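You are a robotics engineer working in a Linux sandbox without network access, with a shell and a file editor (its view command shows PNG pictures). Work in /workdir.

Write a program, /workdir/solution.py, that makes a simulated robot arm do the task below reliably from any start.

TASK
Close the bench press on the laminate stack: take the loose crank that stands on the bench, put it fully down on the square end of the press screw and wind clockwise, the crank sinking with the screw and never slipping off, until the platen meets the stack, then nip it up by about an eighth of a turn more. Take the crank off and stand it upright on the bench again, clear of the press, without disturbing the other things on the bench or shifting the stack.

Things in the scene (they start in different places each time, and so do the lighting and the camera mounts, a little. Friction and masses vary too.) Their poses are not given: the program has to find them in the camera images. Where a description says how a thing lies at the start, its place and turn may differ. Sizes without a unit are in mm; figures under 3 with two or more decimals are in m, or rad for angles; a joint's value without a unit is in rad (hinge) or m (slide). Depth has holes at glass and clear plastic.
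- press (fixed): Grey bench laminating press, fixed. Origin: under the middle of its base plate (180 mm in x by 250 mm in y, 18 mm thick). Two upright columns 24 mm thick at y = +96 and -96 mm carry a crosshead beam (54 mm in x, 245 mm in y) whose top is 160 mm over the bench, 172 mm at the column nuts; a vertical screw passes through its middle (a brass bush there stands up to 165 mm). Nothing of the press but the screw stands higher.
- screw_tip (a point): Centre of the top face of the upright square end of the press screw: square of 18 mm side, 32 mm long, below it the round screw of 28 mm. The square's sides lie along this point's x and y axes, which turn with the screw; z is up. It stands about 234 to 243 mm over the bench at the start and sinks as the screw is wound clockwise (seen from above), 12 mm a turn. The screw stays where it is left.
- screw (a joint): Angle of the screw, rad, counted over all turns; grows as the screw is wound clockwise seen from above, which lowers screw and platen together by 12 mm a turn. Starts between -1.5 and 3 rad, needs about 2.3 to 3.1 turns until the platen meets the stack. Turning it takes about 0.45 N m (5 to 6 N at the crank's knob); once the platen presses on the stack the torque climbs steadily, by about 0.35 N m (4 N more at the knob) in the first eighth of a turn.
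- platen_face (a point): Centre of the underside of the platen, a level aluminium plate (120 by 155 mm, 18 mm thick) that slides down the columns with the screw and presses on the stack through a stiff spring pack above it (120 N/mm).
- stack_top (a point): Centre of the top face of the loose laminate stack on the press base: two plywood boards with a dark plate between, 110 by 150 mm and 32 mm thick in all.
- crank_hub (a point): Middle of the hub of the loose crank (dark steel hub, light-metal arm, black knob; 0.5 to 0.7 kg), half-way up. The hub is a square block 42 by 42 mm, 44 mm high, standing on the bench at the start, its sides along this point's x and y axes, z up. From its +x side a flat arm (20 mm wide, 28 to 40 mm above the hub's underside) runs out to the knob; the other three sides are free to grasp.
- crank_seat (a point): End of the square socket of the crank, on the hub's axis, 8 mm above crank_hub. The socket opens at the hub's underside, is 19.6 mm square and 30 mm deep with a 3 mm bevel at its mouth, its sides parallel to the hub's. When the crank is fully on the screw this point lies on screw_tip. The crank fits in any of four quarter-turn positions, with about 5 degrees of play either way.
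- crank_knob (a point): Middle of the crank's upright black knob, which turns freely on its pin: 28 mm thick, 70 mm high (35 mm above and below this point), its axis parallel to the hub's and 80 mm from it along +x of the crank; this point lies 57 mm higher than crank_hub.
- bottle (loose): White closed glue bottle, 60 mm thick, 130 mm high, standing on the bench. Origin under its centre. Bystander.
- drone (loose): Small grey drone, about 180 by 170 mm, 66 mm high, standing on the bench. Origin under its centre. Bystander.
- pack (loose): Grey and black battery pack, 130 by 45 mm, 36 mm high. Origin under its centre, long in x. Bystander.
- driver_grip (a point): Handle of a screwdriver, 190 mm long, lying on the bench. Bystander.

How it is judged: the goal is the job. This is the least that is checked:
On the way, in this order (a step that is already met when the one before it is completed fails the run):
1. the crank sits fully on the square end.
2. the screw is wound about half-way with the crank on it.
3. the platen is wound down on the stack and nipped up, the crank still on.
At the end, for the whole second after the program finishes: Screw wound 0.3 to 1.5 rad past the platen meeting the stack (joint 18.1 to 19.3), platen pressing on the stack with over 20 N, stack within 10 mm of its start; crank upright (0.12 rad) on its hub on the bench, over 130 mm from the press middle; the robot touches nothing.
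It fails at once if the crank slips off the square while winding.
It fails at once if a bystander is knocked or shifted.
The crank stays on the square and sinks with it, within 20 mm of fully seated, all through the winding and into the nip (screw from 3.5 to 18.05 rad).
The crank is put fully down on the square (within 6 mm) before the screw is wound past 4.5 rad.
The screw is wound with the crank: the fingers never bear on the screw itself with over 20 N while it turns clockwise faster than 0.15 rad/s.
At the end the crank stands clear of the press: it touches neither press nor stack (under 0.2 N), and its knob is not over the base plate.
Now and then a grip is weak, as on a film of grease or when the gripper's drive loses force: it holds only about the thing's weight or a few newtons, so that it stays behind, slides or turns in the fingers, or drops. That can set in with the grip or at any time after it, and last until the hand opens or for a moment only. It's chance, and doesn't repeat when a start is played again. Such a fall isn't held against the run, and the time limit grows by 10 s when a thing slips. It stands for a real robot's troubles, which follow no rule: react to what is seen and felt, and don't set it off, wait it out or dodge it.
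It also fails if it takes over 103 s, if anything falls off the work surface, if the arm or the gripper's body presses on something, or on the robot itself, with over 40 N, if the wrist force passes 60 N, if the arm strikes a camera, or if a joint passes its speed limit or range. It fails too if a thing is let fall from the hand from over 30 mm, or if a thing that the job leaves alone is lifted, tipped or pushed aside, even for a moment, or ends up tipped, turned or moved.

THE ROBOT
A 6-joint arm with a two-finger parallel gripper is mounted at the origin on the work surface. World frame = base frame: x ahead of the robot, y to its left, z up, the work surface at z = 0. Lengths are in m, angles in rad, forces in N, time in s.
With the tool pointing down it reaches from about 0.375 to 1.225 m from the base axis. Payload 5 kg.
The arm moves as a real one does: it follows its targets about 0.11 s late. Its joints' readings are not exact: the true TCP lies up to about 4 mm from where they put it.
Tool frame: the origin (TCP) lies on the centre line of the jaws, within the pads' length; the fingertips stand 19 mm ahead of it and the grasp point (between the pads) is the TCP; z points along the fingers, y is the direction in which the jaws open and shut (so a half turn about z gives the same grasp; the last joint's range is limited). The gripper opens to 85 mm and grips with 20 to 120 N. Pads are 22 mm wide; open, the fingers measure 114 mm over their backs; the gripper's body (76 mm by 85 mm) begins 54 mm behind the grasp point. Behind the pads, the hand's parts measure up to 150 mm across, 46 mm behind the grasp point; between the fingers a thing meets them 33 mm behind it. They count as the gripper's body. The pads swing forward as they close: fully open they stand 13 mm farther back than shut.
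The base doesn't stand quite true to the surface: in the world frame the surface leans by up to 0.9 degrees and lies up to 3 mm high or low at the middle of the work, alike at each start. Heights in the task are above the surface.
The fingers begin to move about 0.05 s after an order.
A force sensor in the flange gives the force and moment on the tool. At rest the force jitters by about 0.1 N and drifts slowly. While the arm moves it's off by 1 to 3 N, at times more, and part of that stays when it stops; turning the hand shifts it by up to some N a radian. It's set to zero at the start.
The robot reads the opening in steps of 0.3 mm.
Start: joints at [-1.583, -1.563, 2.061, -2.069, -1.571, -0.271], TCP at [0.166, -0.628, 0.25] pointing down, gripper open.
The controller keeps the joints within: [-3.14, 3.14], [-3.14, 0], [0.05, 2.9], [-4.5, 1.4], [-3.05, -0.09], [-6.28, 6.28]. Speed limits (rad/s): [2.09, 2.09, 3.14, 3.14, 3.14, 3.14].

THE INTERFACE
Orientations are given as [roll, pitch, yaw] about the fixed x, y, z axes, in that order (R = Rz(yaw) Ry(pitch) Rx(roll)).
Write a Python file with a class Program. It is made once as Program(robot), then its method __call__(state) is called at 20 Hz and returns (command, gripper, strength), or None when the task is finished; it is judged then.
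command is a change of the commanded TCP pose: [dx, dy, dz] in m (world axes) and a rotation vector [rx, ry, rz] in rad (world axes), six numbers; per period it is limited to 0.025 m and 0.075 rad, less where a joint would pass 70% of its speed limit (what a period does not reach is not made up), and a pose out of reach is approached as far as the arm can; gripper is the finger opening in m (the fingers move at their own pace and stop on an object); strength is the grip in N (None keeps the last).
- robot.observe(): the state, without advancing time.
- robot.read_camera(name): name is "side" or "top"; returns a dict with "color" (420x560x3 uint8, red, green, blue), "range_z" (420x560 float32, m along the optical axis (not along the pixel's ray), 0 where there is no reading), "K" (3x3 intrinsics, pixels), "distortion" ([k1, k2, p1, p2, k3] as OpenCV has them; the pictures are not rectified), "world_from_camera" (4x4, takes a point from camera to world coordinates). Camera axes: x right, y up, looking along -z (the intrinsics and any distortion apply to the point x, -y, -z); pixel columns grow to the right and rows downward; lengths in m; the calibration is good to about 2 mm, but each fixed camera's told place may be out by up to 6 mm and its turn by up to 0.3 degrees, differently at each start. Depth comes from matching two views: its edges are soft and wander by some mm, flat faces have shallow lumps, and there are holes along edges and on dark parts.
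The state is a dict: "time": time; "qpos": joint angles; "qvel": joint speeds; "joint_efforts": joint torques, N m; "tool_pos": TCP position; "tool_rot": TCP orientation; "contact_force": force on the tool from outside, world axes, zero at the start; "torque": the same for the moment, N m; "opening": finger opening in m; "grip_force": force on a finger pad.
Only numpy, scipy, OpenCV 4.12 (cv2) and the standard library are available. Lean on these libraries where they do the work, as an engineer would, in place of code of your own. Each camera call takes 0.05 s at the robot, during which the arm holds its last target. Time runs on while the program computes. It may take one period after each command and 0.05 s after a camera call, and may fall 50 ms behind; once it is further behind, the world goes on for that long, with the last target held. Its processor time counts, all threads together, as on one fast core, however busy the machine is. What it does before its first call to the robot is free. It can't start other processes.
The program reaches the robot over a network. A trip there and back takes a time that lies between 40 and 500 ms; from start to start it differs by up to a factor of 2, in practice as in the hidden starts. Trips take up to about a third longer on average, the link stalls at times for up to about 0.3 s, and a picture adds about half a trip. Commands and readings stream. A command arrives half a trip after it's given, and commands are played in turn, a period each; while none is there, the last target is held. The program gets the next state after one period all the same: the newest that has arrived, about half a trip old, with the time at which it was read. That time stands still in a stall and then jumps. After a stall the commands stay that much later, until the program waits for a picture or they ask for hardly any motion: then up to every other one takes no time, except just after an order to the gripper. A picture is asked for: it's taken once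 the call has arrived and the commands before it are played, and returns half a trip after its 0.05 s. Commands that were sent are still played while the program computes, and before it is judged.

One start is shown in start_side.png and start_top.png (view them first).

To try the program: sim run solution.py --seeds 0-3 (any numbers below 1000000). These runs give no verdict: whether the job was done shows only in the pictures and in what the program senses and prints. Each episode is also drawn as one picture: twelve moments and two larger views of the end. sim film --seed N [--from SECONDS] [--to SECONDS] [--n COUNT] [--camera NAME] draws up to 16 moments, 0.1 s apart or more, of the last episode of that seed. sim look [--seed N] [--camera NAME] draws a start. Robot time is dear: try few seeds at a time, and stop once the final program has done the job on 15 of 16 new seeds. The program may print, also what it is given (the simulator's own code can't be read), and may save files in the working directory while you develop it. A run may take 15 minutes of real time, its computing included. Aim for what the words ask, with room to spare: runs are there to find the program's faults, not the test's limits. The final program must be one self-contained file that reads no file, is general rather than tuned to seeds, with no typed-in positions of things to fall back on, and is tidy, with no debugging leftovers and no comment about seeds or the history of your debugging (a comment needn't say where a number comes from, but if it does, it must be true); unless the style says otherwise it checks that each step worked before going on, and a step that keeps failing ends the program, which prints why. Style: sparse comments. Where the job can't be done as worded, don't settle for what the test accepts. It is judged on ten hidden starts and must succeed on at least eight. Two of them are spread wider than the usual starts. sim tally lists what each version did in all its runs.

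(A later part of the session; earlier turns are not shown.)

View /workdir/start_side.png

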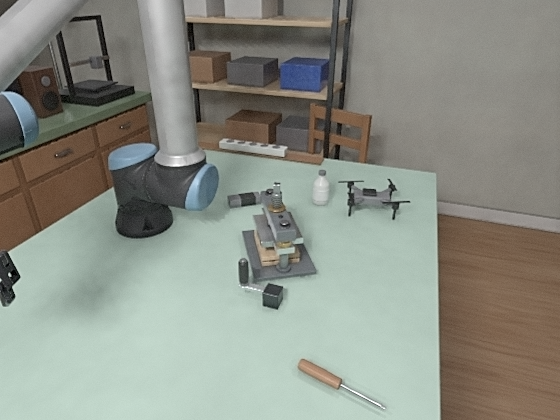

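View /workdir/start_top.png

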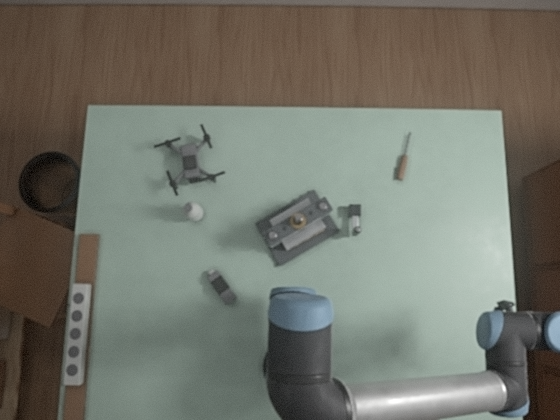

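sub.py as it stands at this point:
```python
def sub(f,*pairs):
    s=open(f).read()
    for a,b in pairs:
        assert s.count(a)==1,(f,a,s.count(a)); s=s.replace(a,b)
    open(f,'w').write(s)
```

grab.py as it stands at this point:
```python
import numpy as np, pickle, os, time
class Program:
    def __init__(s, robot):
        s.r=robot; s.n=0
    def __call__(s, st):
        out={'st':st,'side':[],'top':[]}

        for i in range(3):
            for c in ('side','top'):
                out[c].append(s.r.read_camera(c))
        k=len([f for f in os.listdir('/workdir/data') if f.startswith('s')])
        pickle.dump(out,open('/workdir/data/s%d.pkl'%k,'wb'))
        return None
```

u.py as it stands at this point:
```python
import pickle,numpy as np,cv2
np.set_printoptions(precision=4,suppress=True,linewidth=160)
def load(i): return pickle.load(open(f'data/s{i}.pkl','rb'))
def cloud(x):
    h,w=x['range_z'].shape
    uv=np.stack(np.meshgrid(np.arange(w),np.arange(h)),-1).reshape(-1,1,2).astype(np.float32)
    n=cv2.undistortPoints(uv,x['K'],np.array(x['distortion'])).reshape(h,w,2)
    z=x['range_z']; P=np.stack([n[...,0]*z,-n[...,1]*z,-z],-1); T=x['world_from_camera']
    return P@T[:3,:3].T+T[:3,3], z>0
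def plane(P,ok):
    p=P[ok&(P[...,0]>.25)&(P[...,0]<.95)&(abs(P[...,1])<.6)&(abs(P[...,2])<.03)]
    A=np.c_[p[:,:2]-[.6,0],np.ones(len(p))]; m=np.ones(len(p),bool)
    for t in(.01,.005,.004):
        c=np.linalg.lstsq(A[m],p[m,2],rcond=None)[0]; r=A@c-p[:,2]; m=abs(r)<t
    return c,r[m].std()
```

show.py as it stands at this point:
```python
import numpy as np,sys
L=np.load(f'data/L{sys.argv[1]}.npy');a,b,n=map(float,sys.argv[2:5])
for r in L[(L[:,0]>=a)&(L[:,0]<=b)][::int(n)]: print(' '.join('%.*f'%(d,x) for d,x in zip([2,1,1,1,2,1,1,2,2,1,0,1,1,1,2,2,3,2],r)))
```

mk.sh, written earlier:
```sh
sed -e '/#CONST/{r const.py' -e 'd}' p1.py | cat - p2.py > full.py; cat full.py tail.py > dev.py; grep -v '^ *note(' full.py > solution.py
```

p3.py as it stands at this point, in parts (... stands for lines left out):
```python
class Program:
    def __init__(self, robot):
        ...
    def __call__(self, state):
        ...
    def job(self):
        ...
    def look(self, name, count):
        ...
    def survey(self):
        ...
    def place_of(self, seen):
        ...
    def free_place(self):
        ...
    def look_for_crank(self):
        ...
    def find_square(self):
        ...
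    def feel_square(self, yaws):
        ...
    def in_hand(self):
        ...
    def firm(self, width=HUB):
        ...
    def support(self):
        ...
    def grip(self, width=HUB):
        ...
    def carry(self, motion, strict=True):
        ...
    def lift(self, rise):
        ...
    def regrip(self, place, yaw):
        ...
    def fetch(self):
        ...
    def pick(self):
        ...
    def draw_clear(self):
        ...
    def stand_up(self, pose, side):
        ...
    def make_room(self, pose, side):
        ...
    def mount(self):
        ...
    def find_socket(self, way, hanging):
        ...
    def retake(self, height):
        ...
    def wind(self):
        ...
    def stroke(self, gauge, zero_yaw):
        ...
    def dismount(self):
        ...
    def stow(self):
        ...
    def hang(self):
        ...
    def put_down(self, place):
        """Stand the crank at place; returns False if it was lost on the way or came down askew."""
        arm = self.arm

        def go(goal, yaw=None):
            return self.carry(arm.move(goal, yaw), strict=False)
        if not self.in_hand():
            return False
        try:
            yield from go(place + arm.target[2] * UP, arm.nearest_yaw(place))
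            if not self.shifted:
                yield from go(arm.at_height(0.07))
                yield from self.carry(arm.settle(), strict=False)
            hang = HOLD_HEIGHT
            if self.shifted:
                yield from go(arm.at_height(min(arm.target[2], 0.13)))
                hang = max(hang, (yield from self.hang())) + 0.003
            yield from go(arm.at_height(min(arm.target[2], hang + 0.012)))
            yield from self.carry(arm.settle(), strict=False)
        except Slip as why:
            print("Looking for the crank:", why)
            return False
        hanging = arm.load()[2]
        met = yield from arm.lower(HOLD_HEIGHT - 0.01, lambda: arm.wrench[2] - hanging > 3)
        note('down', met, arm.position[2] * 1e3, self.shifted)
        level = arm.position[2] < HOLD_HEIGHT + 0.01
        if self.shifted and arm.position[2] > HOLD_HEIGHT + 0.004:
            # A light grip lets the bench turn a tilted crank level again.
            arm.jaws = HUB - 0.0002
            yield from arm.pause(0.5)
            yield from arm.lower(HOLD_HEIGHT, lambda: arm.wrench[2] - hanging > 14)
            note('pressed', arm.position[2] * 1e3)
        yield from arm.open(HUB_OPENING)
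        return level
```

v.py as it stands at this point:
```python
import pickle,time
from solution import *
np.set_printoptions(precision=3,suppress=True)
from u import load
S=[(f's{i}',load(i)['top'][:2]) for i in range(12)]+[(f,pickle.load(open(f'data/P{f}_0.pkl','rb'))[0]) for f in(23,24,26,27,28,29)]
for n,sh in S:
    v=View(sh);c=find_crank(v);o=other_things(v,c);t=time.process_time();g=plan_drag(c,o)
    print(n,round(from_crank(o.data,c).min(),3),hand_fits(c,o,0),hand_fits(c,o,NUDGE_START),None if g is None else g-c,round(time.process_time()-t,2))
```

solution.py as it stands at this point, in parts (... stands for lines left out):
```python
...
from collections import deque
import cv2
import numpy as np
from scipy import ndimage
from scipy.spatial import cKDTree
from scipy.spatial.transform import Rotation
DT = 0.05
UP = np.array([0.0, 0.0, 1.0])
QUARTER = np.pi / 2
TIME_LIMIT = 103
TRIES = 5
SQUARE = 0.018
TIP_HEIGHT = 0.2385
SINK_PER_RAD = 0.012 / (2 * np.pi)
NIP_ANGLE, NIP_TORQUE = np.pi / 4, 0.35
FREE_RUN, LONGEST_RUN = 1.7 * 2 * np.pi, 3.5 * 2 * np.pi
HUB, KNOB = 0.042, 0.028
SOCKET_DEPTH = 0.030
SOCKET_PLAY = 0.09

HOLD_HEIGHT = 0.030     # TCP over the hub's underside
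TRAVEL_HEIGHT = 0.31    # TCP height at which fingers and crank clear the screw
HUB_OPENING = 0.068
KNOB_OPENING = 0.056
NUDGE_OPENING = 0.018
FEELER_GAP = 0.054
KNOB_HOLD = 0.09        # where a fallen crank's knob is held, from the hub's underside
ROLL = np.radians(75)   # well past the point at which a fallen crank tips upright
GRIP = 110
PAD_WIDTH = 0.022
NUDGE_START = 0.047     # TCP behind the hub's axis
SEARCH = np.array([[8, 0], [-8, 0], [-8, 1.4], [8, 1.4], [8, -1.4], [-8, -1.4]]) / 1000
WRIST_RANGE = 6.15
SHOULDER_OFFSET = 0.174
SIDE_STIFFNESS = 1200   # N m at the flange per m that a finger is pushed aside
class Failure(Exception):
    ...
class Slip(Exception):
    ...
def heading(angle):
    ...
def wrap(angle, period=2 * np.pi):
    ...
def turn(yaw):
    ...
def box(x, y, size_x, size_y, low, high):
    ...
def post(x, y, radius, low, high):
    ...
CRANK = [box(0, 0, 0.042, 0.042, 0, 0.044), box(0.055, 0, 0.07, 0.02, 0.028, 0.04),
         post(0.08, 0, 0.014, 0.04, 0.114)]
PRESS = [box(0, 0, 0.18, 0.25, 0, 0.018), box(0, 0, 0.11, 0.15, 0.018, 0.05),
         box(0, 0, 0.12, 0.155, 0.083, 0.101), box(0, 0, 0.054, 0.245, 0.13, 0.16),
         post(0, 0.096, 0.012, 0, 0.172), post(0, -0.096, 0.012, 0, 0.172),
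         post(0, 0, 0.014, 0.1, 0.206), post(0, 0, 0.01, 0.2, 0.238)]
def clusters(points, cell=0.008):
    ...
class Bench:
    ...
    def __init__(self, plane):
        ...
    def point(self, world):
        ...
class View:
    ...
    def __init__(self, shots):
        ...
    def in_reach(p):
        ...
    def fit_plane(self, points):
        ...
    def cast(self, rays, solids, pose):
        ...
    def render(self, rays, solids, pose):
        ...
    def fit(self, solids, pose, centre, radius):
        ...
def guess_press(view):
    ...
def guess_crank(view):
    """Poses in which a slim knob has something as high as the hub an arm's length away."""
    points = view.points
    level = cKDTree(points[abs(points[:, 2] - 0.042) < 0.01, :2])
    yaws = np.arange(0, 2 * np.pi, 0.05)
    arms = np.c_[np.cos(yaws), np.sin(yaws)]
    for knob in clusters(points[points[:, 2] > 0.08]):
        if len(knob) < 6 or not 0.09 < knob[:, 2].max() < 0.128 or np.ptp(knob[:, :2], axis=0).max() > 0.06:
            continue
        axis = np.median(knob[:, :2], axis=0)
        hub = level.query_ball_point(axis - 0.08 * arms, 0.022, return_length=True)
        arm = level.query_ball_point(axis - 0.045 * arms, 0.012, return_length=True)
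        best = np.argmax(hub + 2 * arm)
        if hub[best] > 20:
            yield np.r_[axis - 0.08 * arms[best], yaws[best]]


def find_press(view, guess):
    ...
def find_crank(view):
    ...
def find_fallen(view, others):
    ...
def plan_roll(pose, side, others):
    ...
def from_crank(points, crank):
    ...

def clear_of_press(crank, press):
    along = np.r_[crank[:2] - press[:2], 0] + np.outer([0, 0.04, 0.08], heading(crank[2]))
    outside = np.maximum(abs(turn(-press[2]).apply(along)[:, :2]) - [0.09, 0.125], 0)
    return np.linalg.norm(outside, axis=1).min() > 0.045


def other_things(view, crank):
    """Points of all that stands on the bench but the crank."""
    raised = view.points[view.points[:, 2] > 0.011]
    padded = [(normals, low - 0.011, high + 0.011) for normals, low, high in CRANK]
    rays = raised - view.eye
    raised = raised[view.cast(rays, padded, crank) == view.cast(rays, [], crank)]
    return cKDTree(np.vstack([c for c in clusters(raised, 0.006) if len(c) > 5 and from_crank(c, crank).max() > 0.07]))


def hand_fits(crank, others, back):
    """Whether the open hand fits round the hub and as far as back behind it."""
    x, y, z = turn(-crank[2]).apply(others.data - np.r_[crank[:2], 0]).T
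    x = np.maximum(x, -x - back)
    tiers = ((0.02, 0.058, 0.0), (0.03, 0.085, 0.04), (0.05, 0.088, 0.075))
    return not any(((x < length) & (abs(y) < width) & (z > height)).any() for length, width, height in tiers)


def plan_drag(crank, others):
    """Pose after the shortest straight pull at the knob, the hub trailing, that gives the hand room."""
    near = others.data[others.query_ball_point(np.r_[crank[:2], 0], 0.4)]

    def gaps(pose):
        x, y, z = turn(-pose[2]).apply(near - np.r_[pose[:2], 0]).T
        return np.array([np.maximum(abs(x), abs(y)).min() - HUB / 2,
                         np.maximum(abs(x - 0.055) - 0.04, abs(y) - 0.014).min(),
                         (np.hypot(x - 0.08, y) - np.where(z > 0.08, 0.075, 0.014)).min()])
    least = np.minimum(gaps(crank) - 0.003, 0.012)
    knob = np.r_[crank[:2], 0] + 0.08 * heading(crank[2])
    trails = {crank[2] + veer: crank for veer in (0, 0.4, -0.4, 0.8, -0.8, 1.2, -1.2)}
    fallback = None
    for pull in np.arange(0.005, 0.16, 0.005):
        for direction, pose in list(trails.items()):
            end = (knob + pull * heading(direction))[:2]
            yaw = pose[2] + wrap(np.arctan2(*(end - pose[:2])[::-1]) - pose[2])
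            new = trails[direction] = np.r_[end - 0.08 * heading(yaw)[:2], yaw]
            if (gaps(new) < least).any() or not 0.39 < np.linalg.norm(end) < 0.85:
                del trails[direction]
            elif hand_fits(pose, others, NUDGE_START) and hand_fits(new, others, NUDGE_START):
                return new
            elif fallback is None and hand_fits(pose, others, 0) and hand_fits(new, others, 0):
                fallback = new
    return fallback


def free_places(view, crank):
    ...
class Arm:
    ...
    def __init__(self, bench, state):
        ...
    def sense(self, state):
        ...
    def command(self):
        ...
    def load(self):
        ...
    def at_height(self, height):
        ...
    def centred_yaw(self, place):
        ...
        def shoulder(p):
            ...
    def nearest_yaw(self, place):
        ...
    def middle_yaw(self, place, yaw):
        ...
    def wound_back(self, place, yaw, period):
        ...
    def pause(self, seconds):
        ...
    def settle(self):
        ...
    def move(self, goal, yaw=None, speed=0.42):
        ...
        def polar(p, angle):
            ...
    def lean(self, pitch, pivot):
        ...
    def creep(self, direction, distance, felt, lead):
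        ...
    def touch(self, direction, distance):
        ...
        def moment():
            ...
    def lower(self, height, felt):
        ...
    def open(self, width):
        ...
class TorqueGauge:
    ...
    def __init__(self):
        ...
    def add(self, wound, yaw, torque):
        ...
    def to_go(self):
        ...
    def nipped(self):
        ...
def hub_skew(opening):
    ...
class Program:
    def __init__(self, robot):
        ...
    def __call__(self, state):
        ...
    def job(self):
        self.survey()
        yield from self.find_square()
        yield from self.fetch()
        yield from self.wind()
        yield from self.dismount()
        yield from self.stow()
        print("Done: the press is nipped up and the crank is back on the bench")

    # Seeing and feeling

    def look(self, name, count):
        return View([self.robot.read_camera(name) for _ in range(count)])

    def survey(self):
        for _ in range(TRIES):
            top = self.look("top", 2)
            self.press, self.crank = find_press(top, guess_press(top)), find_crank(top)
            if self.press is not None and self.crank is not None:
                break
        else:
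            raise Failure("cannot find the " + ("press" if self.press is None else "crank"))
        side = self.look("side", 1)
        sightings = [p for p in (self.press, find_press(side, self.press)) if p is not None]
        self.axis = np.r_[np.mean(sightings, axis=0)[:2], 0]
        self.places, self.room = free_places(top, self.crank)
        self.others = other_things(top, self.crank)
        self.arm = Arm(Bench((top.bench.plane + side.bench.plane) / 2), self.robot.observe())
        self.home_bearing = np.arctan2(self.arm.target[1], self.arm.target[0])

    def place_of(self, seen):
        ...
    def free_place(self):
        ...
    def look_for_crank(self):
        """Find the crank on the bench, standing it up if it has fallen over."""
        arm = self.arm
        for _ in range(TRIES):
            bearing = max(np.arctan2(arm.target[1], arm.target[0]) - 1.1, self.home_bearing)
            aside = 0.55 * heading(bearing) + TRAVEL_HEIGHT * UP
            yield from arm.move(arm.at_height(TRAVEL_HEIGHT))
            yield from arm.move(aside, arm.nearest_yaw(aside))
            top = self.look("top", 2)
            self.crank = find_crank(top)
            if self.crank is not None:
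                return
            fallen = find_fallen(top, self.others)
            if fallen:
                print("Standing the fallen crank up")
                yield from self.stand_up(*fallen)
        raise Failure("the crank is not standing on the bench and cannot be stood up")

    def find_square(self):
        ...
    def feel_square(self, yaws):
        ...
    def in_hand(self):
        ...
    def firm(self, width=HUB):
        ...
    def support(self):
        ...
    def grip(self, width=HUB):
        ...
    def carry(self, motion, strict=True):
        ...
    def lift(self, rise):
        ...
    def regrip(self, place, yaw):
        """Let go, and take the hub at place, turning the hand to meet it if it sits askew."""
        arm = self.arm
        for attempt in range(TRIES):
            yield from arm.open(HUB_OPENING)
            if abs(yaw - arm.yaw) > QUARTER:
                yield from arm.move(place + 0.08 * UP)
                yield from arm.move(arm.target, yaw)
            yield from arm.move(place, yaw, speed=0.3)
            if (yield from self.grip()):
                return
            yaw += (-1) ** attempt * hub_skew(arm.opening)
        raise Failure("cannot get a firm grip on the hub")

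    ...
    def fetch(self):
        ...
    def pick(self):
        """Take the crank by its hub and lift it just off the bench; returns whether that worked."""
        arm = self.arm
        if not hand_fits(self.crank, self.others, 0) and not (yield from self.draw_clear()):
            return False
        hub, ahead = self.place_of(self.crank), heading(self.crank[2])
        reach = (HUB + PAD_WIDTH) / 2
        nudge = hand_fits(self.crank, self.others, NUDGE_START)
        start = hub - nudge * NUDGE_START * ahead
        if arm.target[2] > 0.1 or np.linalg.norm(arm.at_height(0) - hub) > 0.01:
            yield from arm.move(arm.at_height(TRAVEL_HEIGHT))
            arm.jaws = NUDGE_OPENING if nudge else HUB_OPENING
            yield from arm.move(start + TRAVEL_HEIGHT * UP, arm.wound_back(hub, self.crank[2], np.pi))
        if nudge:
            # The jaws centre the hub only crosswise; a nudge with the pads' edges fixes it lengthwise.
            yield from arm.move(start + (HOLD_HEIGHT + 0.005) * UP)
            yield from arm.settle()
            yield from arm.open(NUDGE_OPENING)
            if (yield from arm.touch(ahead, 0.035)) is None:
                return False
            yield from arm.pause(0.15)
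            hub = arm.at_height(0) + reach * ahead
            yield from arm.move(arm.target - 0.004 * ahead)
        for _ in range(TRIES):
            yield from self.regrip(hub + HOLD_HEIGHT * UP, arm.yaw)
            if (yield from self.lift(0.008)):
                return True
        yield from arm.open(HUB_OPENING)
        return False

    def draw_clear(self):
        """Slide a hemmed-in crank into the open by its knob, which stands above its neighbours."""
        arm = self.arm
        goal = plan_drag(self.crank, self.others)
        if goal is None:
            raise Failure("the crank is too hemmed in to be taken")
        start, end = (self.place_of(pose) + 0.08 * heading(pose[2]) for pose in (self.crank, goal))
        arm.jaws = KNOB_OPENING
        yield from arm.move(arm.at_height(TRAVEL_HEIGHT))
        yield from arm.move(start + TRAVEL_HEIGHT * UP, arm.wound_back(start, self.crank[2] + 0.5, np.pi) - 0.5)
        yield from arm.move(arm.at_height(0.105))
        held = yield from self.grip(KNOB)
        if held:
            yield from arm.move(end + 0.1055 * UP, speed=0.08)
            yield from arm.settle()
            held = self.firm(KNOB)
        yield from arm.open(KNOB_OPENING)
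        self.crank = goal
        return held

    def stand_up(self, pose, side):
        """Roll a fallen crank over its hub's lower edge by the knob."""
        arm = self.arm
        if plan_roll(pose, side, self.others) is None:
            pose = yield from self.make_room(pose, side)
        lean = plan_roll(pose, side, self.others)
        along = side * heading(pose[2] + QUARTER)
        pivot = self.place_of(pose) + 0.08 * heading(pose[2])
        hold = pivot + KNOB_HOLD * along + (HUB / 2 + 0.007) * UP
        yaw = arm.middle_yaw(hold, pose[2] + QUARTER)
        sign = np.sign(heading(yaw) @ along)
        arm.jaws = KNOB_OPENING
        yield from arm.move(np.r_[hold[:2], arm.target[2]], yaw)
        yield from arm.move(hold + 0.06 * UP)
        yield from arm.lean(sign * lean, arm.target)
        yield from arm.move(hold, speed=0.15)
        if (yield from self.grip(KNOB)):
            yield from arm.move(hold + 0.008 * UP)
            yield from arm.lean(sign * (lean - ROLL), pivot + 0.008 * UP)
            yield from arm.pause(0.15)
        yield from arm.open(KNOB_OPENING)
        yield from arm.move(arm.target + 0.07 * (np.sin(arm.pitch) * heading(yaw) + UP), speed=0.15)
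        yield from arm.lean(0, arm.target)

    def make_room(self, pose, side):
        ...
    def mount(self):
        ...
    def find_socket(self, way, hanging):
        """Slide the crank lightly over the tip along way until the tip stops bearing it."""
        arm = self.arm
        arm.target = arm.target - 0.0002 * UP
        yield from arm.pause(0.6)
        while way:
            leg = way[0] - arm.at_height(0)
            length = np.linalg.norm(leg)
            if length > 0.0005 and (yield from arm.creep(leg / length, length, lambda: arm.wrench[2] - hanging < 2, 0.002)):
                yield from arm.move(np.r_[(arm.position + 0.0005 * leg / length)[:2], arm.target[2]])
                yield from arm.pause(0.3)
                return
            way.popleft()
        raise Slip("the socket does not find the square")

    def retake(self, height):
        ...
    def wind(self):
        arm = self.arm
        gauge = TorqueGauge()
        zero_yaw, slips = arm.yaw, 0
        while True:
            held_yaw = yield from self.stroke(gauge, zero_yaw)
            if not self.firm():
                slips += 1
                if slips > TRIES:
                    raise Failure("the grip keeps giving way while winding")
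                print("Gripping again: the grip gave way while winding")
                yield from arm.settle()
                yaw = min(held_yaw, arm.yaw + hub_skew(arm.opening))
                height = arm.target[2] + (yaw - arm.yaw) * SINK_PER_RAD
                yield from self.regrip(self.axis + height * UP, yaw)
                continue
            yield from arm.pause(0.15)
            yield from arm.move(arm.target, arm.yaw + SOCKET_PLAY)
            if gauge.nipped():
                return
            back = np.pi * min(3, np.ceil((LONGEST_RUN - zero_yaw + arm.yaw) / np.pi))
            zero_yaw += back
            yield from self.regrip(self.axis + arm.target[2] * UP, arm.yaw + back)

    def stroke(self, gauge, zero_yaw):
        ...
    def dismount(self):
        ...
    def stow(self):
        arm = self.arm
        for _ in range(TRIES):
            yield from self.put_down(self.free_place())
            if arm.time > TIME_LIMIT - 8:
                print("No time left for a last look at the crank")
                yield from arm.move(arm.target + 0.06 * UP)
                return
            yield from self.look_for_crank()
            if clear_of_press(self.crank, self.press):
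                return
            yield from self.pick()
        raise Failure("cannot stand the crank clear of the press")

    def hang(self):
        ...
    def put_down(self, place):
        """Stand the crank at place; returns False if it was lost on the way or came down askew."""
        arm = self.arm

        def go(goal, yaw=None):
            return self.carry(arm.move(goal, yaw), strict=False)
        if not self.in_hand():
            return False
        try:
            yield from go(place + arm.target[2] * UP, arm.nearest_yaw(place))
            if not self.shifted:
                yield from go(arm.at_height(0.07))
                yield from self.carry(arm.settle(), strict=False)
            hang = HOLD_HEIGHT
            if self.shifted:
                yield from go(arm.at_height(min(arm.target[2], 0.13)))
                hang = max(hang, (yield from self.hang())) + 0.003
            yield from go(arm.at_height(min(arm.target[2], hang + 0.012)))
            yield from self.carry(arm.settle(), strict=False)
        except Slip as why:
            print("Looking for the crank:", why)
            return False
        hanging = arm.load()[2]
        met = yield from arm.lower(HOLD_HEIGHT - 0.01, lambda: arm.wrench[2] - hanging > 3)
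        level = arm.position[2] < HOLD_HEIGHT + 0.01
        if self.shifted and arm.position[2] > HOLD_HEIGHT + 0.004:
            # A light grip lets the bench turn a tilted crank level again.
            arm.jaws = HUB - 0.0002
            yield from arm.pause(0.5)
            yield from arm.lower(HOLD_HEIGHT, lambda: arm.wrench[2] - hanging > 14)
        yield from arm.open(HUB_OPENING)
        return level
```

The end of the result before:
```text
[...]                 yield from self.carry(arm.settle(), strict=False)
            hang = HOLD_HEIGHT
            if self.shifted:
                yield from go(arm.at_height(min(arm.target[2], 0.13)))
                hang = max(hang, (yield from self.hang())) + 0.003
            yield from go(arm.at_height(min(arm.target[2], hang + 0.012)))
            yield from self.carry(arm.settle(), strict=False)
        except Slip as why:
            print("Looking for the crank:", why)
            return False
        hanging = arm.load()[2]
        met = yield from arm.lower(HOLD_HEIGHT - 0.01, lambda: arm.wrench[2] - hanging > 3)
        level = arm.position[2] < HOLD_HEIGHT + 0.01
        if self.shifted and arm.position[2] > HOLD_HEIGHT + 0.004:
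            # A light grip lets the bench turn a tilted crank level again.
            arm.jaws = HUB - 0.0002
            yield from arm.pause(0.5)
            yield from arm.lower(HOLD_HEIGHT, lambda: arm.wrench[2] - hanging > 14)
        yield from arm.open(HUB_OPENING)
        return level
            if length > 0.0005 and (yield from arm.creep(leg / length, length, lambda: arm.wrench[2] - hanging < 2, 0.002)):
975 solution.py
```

```bash
cd /workdir; python3 - <<'E'
from sub import sub
s=open('p3.py').read()
def between(a,b): return s[s.index(a):s.index(b)]
sub('p3.py',(between('    def survey','        self.axis = np.r_[np.mean'),'''    def survey(self):
        for _ in range(TRIES):
            top, side = self.look("top", 2), self.look("side", 1)
            self.press, self.crank = find_press(top, guess_press(top)), find_crank(top)
            sightings = [p for p in (self.press, find_press(side, self.press)) if p is not None]
            if self.crank is None and len(sightings) == 2 and (crank := find_crank(side)) is not None:
                self.crank = crank + (sightings[0] - sightings[1]) * [1, 1, 0]
            if sightings and self.crank is not None:
                break
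        else:
            raise Failure("cannot find the " + ("crank" if sightings else "press"))
'''),
('arm.wound_back(start, self.crank[2] + 0.5, np.pi) - 0.5','arm.middle_yaw(start, self.crank[2])'),
('arm.wound_back(hub, self.crank[2], np.pi)','arm.wound_back((hub + start) / 2, self.crank[2], np.pi)'),
('nudge = hand_fits(self.crank, self.others, NUDGE_START)','nudge = hand_fits(self.crank, self.others, NUDGE_START) and np.linalg.norm(hub - NUDGE_START * ahead) > 0.38'),
('''        yield from arm.pause(0.6)
        while way:''','''        yield from arm.pause(0.6)

        def sunk():
            return arm.wrench[2] - hanging < 2
        while way:'''),('lambda: arm.wrench[2] - hanging < 2,','sunk,'),
('''            yield from self.put_down(self.free_place())
            if arm.time > TIME_LIMIT - 8:
                print("No time left for a last look at the crank")
                yield from arm.move(arm.target + 0.06 * UP)
''','''            placed = yield from self.put_down(self.free_place())
            if arm.time > TIME_LIMIT - 6 and placed:
                print("No time left for a last look at the crank")
                yield from arm.move(arm.target + 0.06 * UP)
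'''),
('''            if gauge.nipped():
''','''            if gauge.nipped():
                print(f"Nipped up after {(zero_yaw - arm.yaw) / (2 * np.pi):.2f} turns, "
                      f"torque up {np.median(gauge.rises):.2f} N m, hand {1000 * arm.position[2]:.0f} mm high")
'''),
("        met = yield from arm.lower(HOLD_HEIGHT - 0.01","        yield from arm.lower(HOLD_HEIGHT - 0.01"),("note('down', met,","note('down',"),
('''        for _ in range(TRIES):
            centred =''','''        yield from self.check_seated(seat, met)

    def check_seated(self, seat, met):
        arm = self.arm
        for _ in range(TRIES):
            centred ='''))
s=open('p3.py').read().replace('(0.044)','(HUB_HEIGHT)');open('p3.py','w').write(s)
sub('const.py',('HUB, KNOB = 0.042, 0.028','HUB, HUB_HEIGHT, KNOB = 0.042, 0.044, 0.028'))
sub('p1.py',('1.2, -1.2)','1.2, -1.2, 1.55, -1.55)'),
('clusters(points[points[:, 2] > 0.08]):','clusters(points[points[:, 2] > 0.08]) + clusters(points[points[:, 2] > 0.095], 0.004):'))
E
sh mk.sh && python3 v.py | wc -l && sim run solution.py --seeds 100-107; sim tally | tail -2
```

```text
18
seed 100: ran (70.96 s, 0.19 s of it while the program computed)
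  peaks (forces smoothed over 0.04 s; joint_speed as a share of its limit): {'wrist_N': 28.09, 'joint_speed': 0.46}
  printed:
    Nipped up after 3.11 turns, torque up 0.33 N m, hand 207 mm high
    Done: the press is nipped up and the crank is back on the bench
seed 101: ran (74.22 s, 0.2 s of it while the program computed)
  peaks (forces smoothed over 0.04 s; joint_speed as a share of its limit): {'wrist_N': 30.59, 'joint_speed': 0.46}
  printed:
    Nipped up after 2.60 turns, torque up 0.35 N m, hand 206 mm high
    Done: the press is nipped up and the crank is back on the bench
seed 102: ran (77.85 s, 0.16 s of it while the program computed)
  peaks (forces smoothed over 0.04 s; joint_speed as a share of its limit): {'wrist_N': 23.6, 'joint_speed': 0.46}
  printed:
    Gripping again: the crank moved in the fingers
    Nipped up after 2.85 turns, torque up 0.36 N m, hand 206 mm high
    Done: the press is nipped up and the crank is back on the bench
seed 103: ran (69.22 s, 0.2 s of it while the program computed)
  peaks (forces smoothed over 0.04 s; joint_speed as a share of its limit): {'wrist_N': 21.11, 'joint_speed': 0.55}
  printed:
    Nipped up after 3.20 turns, torque up 0.35 N m, hand 207 mm high
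    Done: the press is nipped up and the crank is back on the bench
seed 104: ran (73.68 s, 0.13 s of it while the program computed)
  peaks (forces smoothed over 0.04 s; joint_speed as a share of its limit): {'wrist_N': 24.25, 'joint_speed': 0.46}
  printed:
    Seating the crank again
    Nipped up after 2.61 turns, torque up 0.36 N m, hand 206 mm high
    Done: the press is nipped up and the crank is back on the bench
seed 105: ran (79.2 s, 0.16 s of it while the program computed)
  peaks (forces smoothed over 0.04 s; joint_speed as a share of its limit): {'wrist_N': 33.11, 'joint_speed': 0.61}
  printed:
    Gripping again: the crank moved in the fingers
    Nipped up after 2.73 turns, torque up 0.37 N m, hand 206 mm high
    Done: the press is nipped up and the crank is back on the bench
seed 106: ran (70.11 s, 0.15 s of it while the program computed)
  peaks (forces smoothed over 0.04 s; joint_speed as a share of its limit): {'wrist_N': 33.09, 'joint_speed': 0.46}
  printed:
    Nipped up after 3.10 turns, torque up 0.34 N m, hand 206 mm high
    Done: the press is nipped up and the crank is back on the bench
seed 107: ran (43.16 s, 0.12 s of it while the program computed)
  peaks (forces smoothed over 0.04 s; joint_speed as a share of its limit): {'wrist_N': 12.1, 'joint_speed': 0.44}
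  printed:
    Stopped: cannot get a firm grip on the hub
seed 100 drawn, picture: /workdir/pics/film_58_100.png
seed 101 drawn, picture: /workdir/pics/film_58_101.png
seed 102 drawn, picture: /workdir/pics/film_58_102.png
seed 103 drawn, picture: /workdir/pics/film_58_103.png
seed 104 drawn, picture: /workdir/pics/film_58_104.png
seed 105 drawn, picture: /workdir/pics/film_58_105.png
seed 106 drawn, picture: /workdir/pics/film_58_106.png
seed 107 drawn, picture: /workdir/pics/film_58_107.png
8 run
version 21, fault.py: 3 runs, on seeds 15-17; peak wrist force 25 N, highest fall 0 mm, largest shift of a thing to be left alone 0 mm
version 22, solution.py as it stands: 8 runs, on seeds 100-107; peak wrist force 33 N, highest fall 2 mm, largest shift of a thing to be left alone 0 mm
```

View /workdir/pics/film_58_107.png

```bash
cd /workdir; sim run grab.py --seeds 107 >/dev/null; ls data/s*; cat > w.py <<'E'
from solution import *
from u import load
import glob,os,pickle
d=pickle.load(open(max(glob.glob('data/s*.pkl'),key=os.path.getmtime),'rb'))
for c in('top','side'):
    v=View(d[c][:2])
    for g in guess_crank(v): print(c,g,v.fit(CRANK,g,[.035,0,.05],.09))
E
python3 w.py
```

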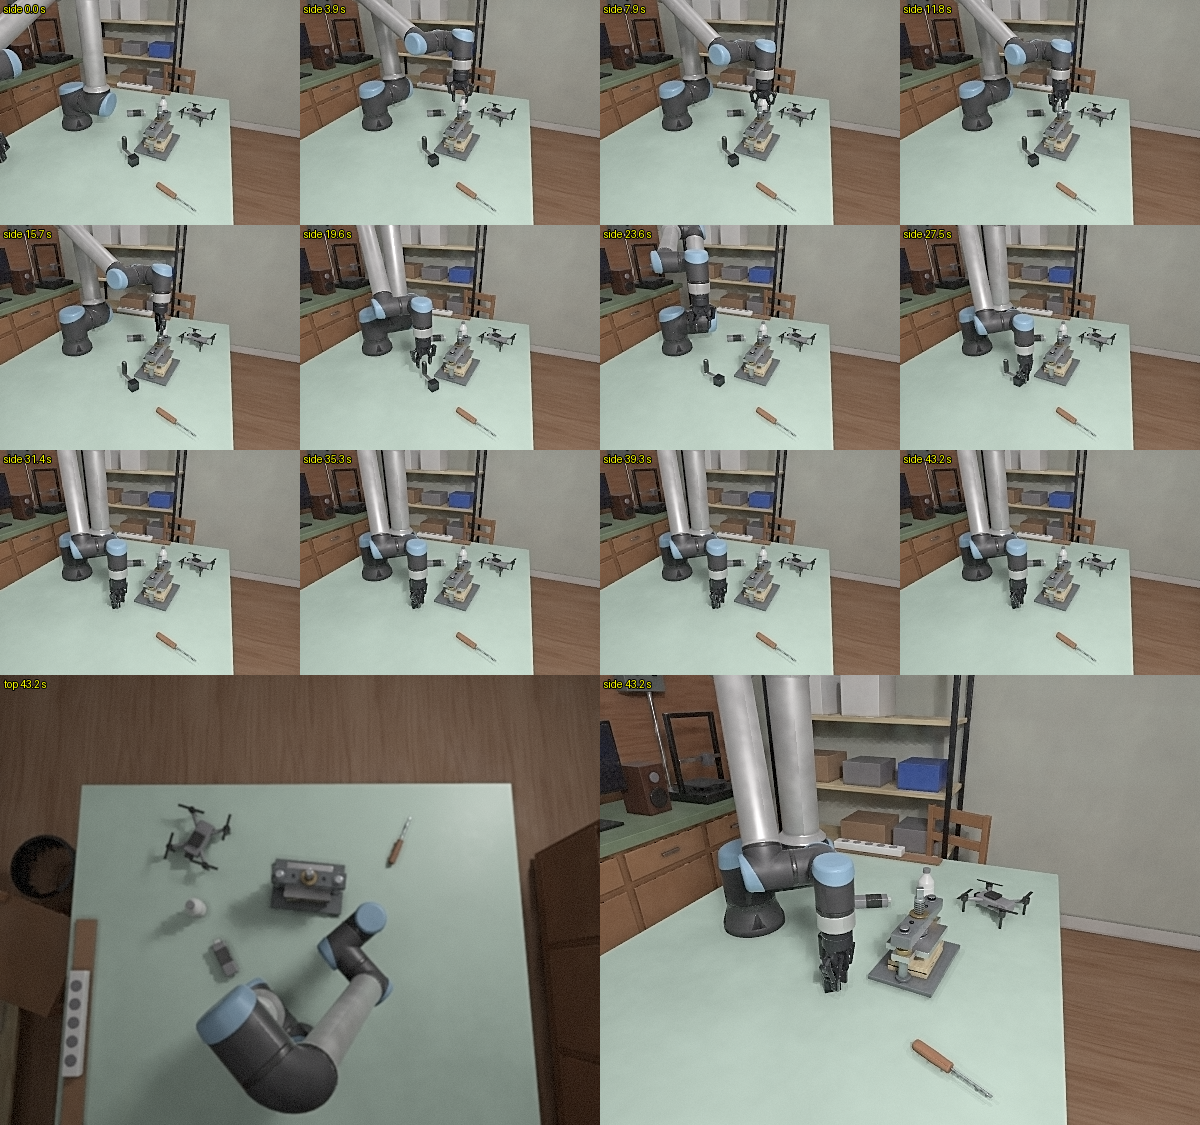

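```text
data/s0.pkl
data/s1.pkl
data/s10.pkl
data/s11.pkl
data/s12.pkl
data/s2.pkl
data/s3.pkl
data/s4.pkl
data/s5.pkl
data/s6.pkl
data/s7.pkl
data/s8.pkl
data/s9.pkl
top [ 0.4937 -0.2428  2.55  ] (array([ 0.4929, -0.2442,  2.5277]), np.float64(0.9372937293729373))
top [ 0.492  -0.2446  2.5   ] (array([ 0.4928, -0.2439,  2.5301]), np.float64(0.9401993355481728))
side [ 0.4941 -0.2441  2.55  ] (array([ 0.4883, -0.2382,  2.5173]), np.float64(0.8739224137931034))
side [ 0.4941 -0.2445  2.55  ] (array([ 0.4885, -0.2382,  2.5185]), np.float64(0.876210979547901))
```

```bash
cd /workdir; sim film --seed 107 --from 26 --to 33 --n 9 --camera side; sed 's/        yield from self.fetch()/        yield from self.pick(); return/' dev.py > fault.py; sim run fault.py --seeds 107; python3 show.py 37 26.5 32.5 4;  sim film --seed 107 --from 26 --to 33 --n 6 --camera side
```

```text
picture: /workdir/pics/part_3_107.png
seed 107: ran (43.45 s, 0.11 s of it while the program computed)
  peaks (forces smoothed over 0.04 s; joint_speed as a share of its limit): {'wrist_N': 14.68, 'joint_speed': 0.44}
  printed:
    log 37
    16.8 square 0.345 [-0.399  0.064 -0.406] axis [ 0.563 -0.038] top err [ 1.829 -9.801]
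    16.8 drag [ 0.493 -0.244  2.521] [ 0.414 -0.221  3.056]
    20.5 grip 25.296 107.774
    27.8 hub x err 1.142
    31.2 grip 32.096 0.083
    34.0 grip 32.096 0.096
    36.5 grip 32.096 0.096
    39.3 grip 32.096 0.096
    42.0 grip 32.096 0.097
    Stopped: cannot get a firm grip on the hub
seed 107 drawn, picture: /workdir/pics/film_60_107.png
1 run
26.53 452.8 -214.9 35.0 3.06 456.3 -215.2 34.99 3.06 18.0 0 -5.3 1.7 0.2 0.01 -0.08 0.253 -3.84
26.74 450.7 -214.7 35.0 3.06 454.2 -215.0 34.99 3.06 18.0 0 -5.6 1.5 0.1 0.01 -0.08 0.253 -3.85
26.95 448.6 -214.5 35.0 3.06 452.0 -214.8 34.99 3.06 18.0 0 -4.8 2.4 0.5 0.01 -0.10 0.260 -3.85
27.14 446.5 -214.3 35.0 3.06 450.0 -214.6 34.99 3.06 18.0 0 -5.2 1.9 0.2 0.01 -0.07 0.244 -3.85
27.32 444.5 -214.1 35.0 3.06 448.0 -214.4 34.99 3.06 18.0 0 -5.4 1.5 -0.4 0.00 -0.06 0.245 -3.86
27.54 442.3 -214.0 35.0 3.06 445.8 -214.2 34.99 3.06 18.0 0 -5.3 1.9 -0.4 -0.00 -0.07 0.245 -3.86
27.75 441.8 -213.9 35.0 3.06 443.7 -214.1 35.06 3.06 18.0 1 -3.8 2.1 -0.3 -0.02 -0.37 0.271 -3.86
27.93 445.1 -214.2 35.0 3.06 442.1 -214.0 35.05 3.06 18.0 1 -4.0 1.5 -0.3 -0.03 -0.33 0.244 -3.86
28.12 445.8 -214.3 35.0 3.06 442.3 -213.9 35.02 3.06 18.0 0 -5.7 1.9 -0.4 -0.00 0.00 0.248 -3.86
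28.35 445.8 -214.3 35.0 3.06 445.6 -214.3 35.01 3.06 28.8 0 -5.5 1.4 -0.0 -0.00 -0.09 0.257 -3.86
28.54 445.8 -214.3 35.0 3.06 445.8 -214.2 34.99 3.06 57.4 0 -5.6 2.0 -0.1 0.00 -0.08 0.247 -3.86
28.73 431.4 -213.2 33.0 3.06 445.8 -214.3 34.99 3.06 68.0 0 -5.8 1.6 -0.1 0.01 -0.07 0.255 -3.86
28.95 409.9 -211.2 30.0 3.06 443.1 -214.2 34.66 3.06 68.0 0 -3.5 1.9 0.2 0.02 -0.24 0.249 -3.86
29.14 409.9 -211.2 30.0 3.06 421.6 -212.6 31.75 3.06 68.0 0 -4.7 1.3 1.0 -0.15 -0.14 0.272 -3.90
29.35 409.9 -211.2 30.0 3.06 410.4 -211.3 30.10 3.06 68.0 0 -4.6 1.7 0.7 -0.13 -0.21 0.265 -3.91
29.54 409.9 -211.2 30.0 3.06 410.0 -211.3 30.08 3.06 68.0 0 -4.3 1.0 1.6 -0.11 -0.23 0.268 -3.91
29.73 409.9 -211.2 30.0 3.06 410.0 -211.3 30.08 3.06 68.0 0 -4.7 1.2 0.9 -0.12 -0.24 0.273 -3.91
29.93 409.9 -211.2 30.0 3.06 410.0 -211.3 30.10 3.06 47.9 0 -5.5 1.7 0.5 -0.05 -0.10 0.242 -3.91
30.13 409.9 -211.2 30.0 3.06 410.0 -211.3 30.08 3.06 40.5 4 -4.3 2.9 3.3 0.28 -0.36 0.257 -3.91
30.34 409.9 -211.2 30.0 3.06 410.0 -211.3 30.07 3.06 32.1 0 -5.7 1.3 0.0 0.01 -0.06 0.236 -3.91
30.53 409.9 -211.2 30.0 3.06 409.9 -211.2 30.01 3.06 32.1 0 -5.0 1.4 0.0 -0.04 -0.09 0.244 -3.91
30.75 409.9 -211.2 30.0 3.06 409.9 -211.2 30.01 3.06 32.1 0 -5.3 1.3 0.0 -0.04 -0.08 0.239 -3.91
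30.93 409.9 -211.2 30.0 3.06 409.9 -211.2 30.01 3.06 32.1 0 -5.2 1.6 0.2 -0.04 -0.09 0.234 -3.91
31.15 409.9 -211.2 30.0 3.06 409.9 -211.2 30.01 3.06 32.1 0 -4.8 1.2 0.3 -0.04 -0.08 0.236 -3.91
31.34 409.9 -211.2 30.0 3.06 409.9 -211.2 30.01 3.06 32.1 0 -5.2 1.6 -0.2 -0.04 -0.08 0.244 -3.91
31.54 409.9 -211.2 30.0 3.06 409.9 -211.2 29.99 3.06 41.6 0 -5.5 1.6 0.2 0.01 -0.07 0.234 -3.91
31.75 409.9 -211.2 30.0 3.06 409.9 -211.2 29.99 3.06 68.0 0 -5.2 1.7 -0.2 0.01 -0.07 0.239 -3.91
31.95 409.9 -211.2 30.0 3.06 409.9 -211.2 29.99 3.06 68.0 0 -5.0 1.8 0.1 0.00 -0.07 0.233 -3.91
32.13 409.9 -211.2 30.0 3.06 409.9 -211.2 30.00 3.06 68.0 0 -5.1 1.9 -0.0 0.00 -0.07 0.244 -3.91
32.34 409.9 -211.2 30.0 3.06 409.9 -211.2 29.99 3.06 68.0 0 -5.5 1.9 -0.2 0.01 -0.08 0.239 -3.91
picture: /workdir/pics/part_4_107.png
```

```bash
cd /workdir; python3 - <<'E'
from sub import sub
s=open('p1.py').read()
def between(a,b): return s[s.index(a):s.index(b)]
sub('p1.py',(between('def other_things','def hand_fits'),'''def other_things(view, crank, press):
    """Points of all that stands on the bench but the crank; the press's come from its known shape."""
    raised = view.points[view.points[:, 2] > 0.011]
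    rays = raised - view.eye
    to_bench = view.cast(rays, [], press) - 1e-6

    def cast(solids, pose, margin):
        return view.cast(rays, [(normals, low - margin, high + margin) for normals, low, high in solids], pose)
    to_press = cast(PRESS, press, 0.003)
    loose = raised[np.minimum(cast(CRANK, crank, 0.011), cast(PRESS, press, 0.011)) > to_bench]
    things = [c for c in clusters(loose, 0.006) if len(c) > 5 and from_crank(c, crank).max() > 0.07]
    return cKDTree(np.vstack(things + [(view.eye + rays * to_press[:, None])[to_press < to_bench]]))


'''))
sub('p3.py',('other_things(top, self.crank)','other_things(top, self.crank, self.press)'),
('''self.others, 0) and not (yield from self.draw_clear()):
''','''self.others, 0):
            yield from self.draw_clear()
'''),
('''        held = yield from self.grip(KNOB)
        if held:
            yield from arm.move(end + 0.1055 * UP, speed=0.08)
            yield from arm.settle()
            held = self.firm(KNOB)
        yield from arm.open(KNOB_OPENING)
        self.crank = goal
        return held
''','''        if (yield from self.grip(KNOB)):
            yield from arm.move(end + 0.1055 * UP, speed=0.08)
            yield from arm.pause(0.15)
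        yield from arm.open(KNOB_OPENING)
'''),
('''            raise Failure("the crank is too hemmed in to be taken")
''','''            raise Failure("the crank is too hemmed in to be taken")
        print("Drawing the crank clear of its neighbours")
'''),
('''            yield from self.regrip(hub + HOLD_HEIGHT * UP, arm.yaw)
            if (yield from self.lift(0.008)):
                return True
''','''            yield from arm.open(HUB_OPENING)
            yield from arm.move(hub + HOLD_HEIGHT * UP, speed=0.3)
            if (yield from self.grip()) and (yield from self.lift(0.008)):
                return True
            if not self.in_hand():
                break
'''),
('returns whether that worked."""','returns False if it must be looked for again."""'))
sub('p1.py',('def hand_fits(crank, others, back):','def hand_fits(crank, others, back, spare=0.0):'),
('    x = np.maximum(x, -x - back)\n','    x, y = np.maximum(x, -x - back) - spare, abs(y) - spare\n'),('(abs(y) < width)','(y < width)'),
('hand_fits(pose, others, NUDGE_START) and hand_fits(new, others, NUDGE_START)','hand_fits(new, others, NUDGE_START, 0.015)'),
('hand_fits(pose, others, 0) and hand_fits(new, others, 0)','hand_fits(new, others, 0, 0.01)'))
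E
sh mk.sh; sed -i 's/range(12)/range(13)/; s/other_things(v,c)/other_things(v,c,find_press(v,guess_press(v)))/' v.py; python3 v.py; sim run solution.py --seeds 107 ; sim run solution.py --seeds 15-16; sim tally | tail -1
```

```text
s0 0.073 True True [-0.0002  0.0002 -0.0623] 0.0
s1 0.1 True False [-0.0116 -0.0152 -0.1959] 0.01
s2 0.113 True True [-0.0047  0.0018  0.    ] 0.0
s3 0.036 True True [0.0043 0.0018 0.023 ] 0.0
s4 0.093 True True [-0.0004 -0.01   -0.    ] 0.01
s5 0.154 True True [-0.0007  0.005  -0.    ] 0.0
s6 0.068 True False [ 0.0317 -0.0026  0.2921] 0.02
s7 0.107 True True [-0.0036  0.0035  0.    ] 0.0
s8 0.159 True True [ 0.0022 -0.0045  0.    ] 0.01
s9 0.073 True True [0.0012 0.0049 0.    ] 0.0
s10 0.226 True True [ 0.005  -0.0003  0.    ] 0.0
s11 0.088 True True [-0.0108 -0.0168  0.    ] 0.01
s12 0.056 False False [-0.0661 -0.0127  1.1087] 0.04
23 0.074 True False [-0.0301  0.023  -0.1519] 0.02
24 0.112 True True [ 0.0045 -0.0021  0.    ] 0.0
26 0.124 True True [0.0042 0.0026 0.    ] 0.0
27 0.036 False False [ 0.0177  0.0995 -0.592 ] 0.05
28 0.044 False False [-0.0563  0.0266  0.2164] 0.04
29 0.081 True True [-0.0095 -0.0116  0.    ] 0.01
seed 107: ran (79.29 s, 0.11 s of it while the program computed)
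  peaks (forces smoothed over 0.04 s; joint_speed as a share of its limit): {'wrist_N': 22.88, 'joint_speed': 0.46}
  printed:
    Drawing the crank clear of its neighbours
    Nipped up after 2.78 turns, torque up 0.36 N m, hand 207 mm high
    Done: the press is nipped up and the crank is back on the bench
seed 107 drawn, picture: /workdir/pics/film_61_107.png
1 run
seed 15: ran (83.95 s, 0.1 s of it while the program computed)
  peaks (forces smoothed over 0.04 s; joint_speed as a share of its limit): {'wrist_N': 33.92, 'joint_speed': 0.59}
  printed:
    Drawing the crank clear of its neighbours
    Nipped up after 2.63 turns, torque up 0.37 N m, hand 206 mm high
    Done: the press is nipped up and the crank is back on the bench
seed 16: ran (88.51 s, 0.11 s of it while the program computed)
  peaks (forces smoothed over 0.04 s; joint_speed as a share of its limit): {'wrist_N': 23.69, 'joint_speed': 0.59}
  printed:
    Drawing the crank clear of its neighbours
    Nipped up after 2.78 turns, torque up 0.35 N m, hand 204 mm high
    Gripping again: the crank moved in the fingers
    Done: the press is nipped up and the crank is back on the bench
seed 15 drawn, picture: /workdir/pics/film_63_15.png
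seed 16 drawn, picture: /workdir/pics/film_63_16.png
2 run
version 24, solution.py as it stands: 3 runs, on seeds 15-16,107; peak wrist force 34 N, highest fall 0 mm, largest shift of a thing to be left alone 0 mm
```

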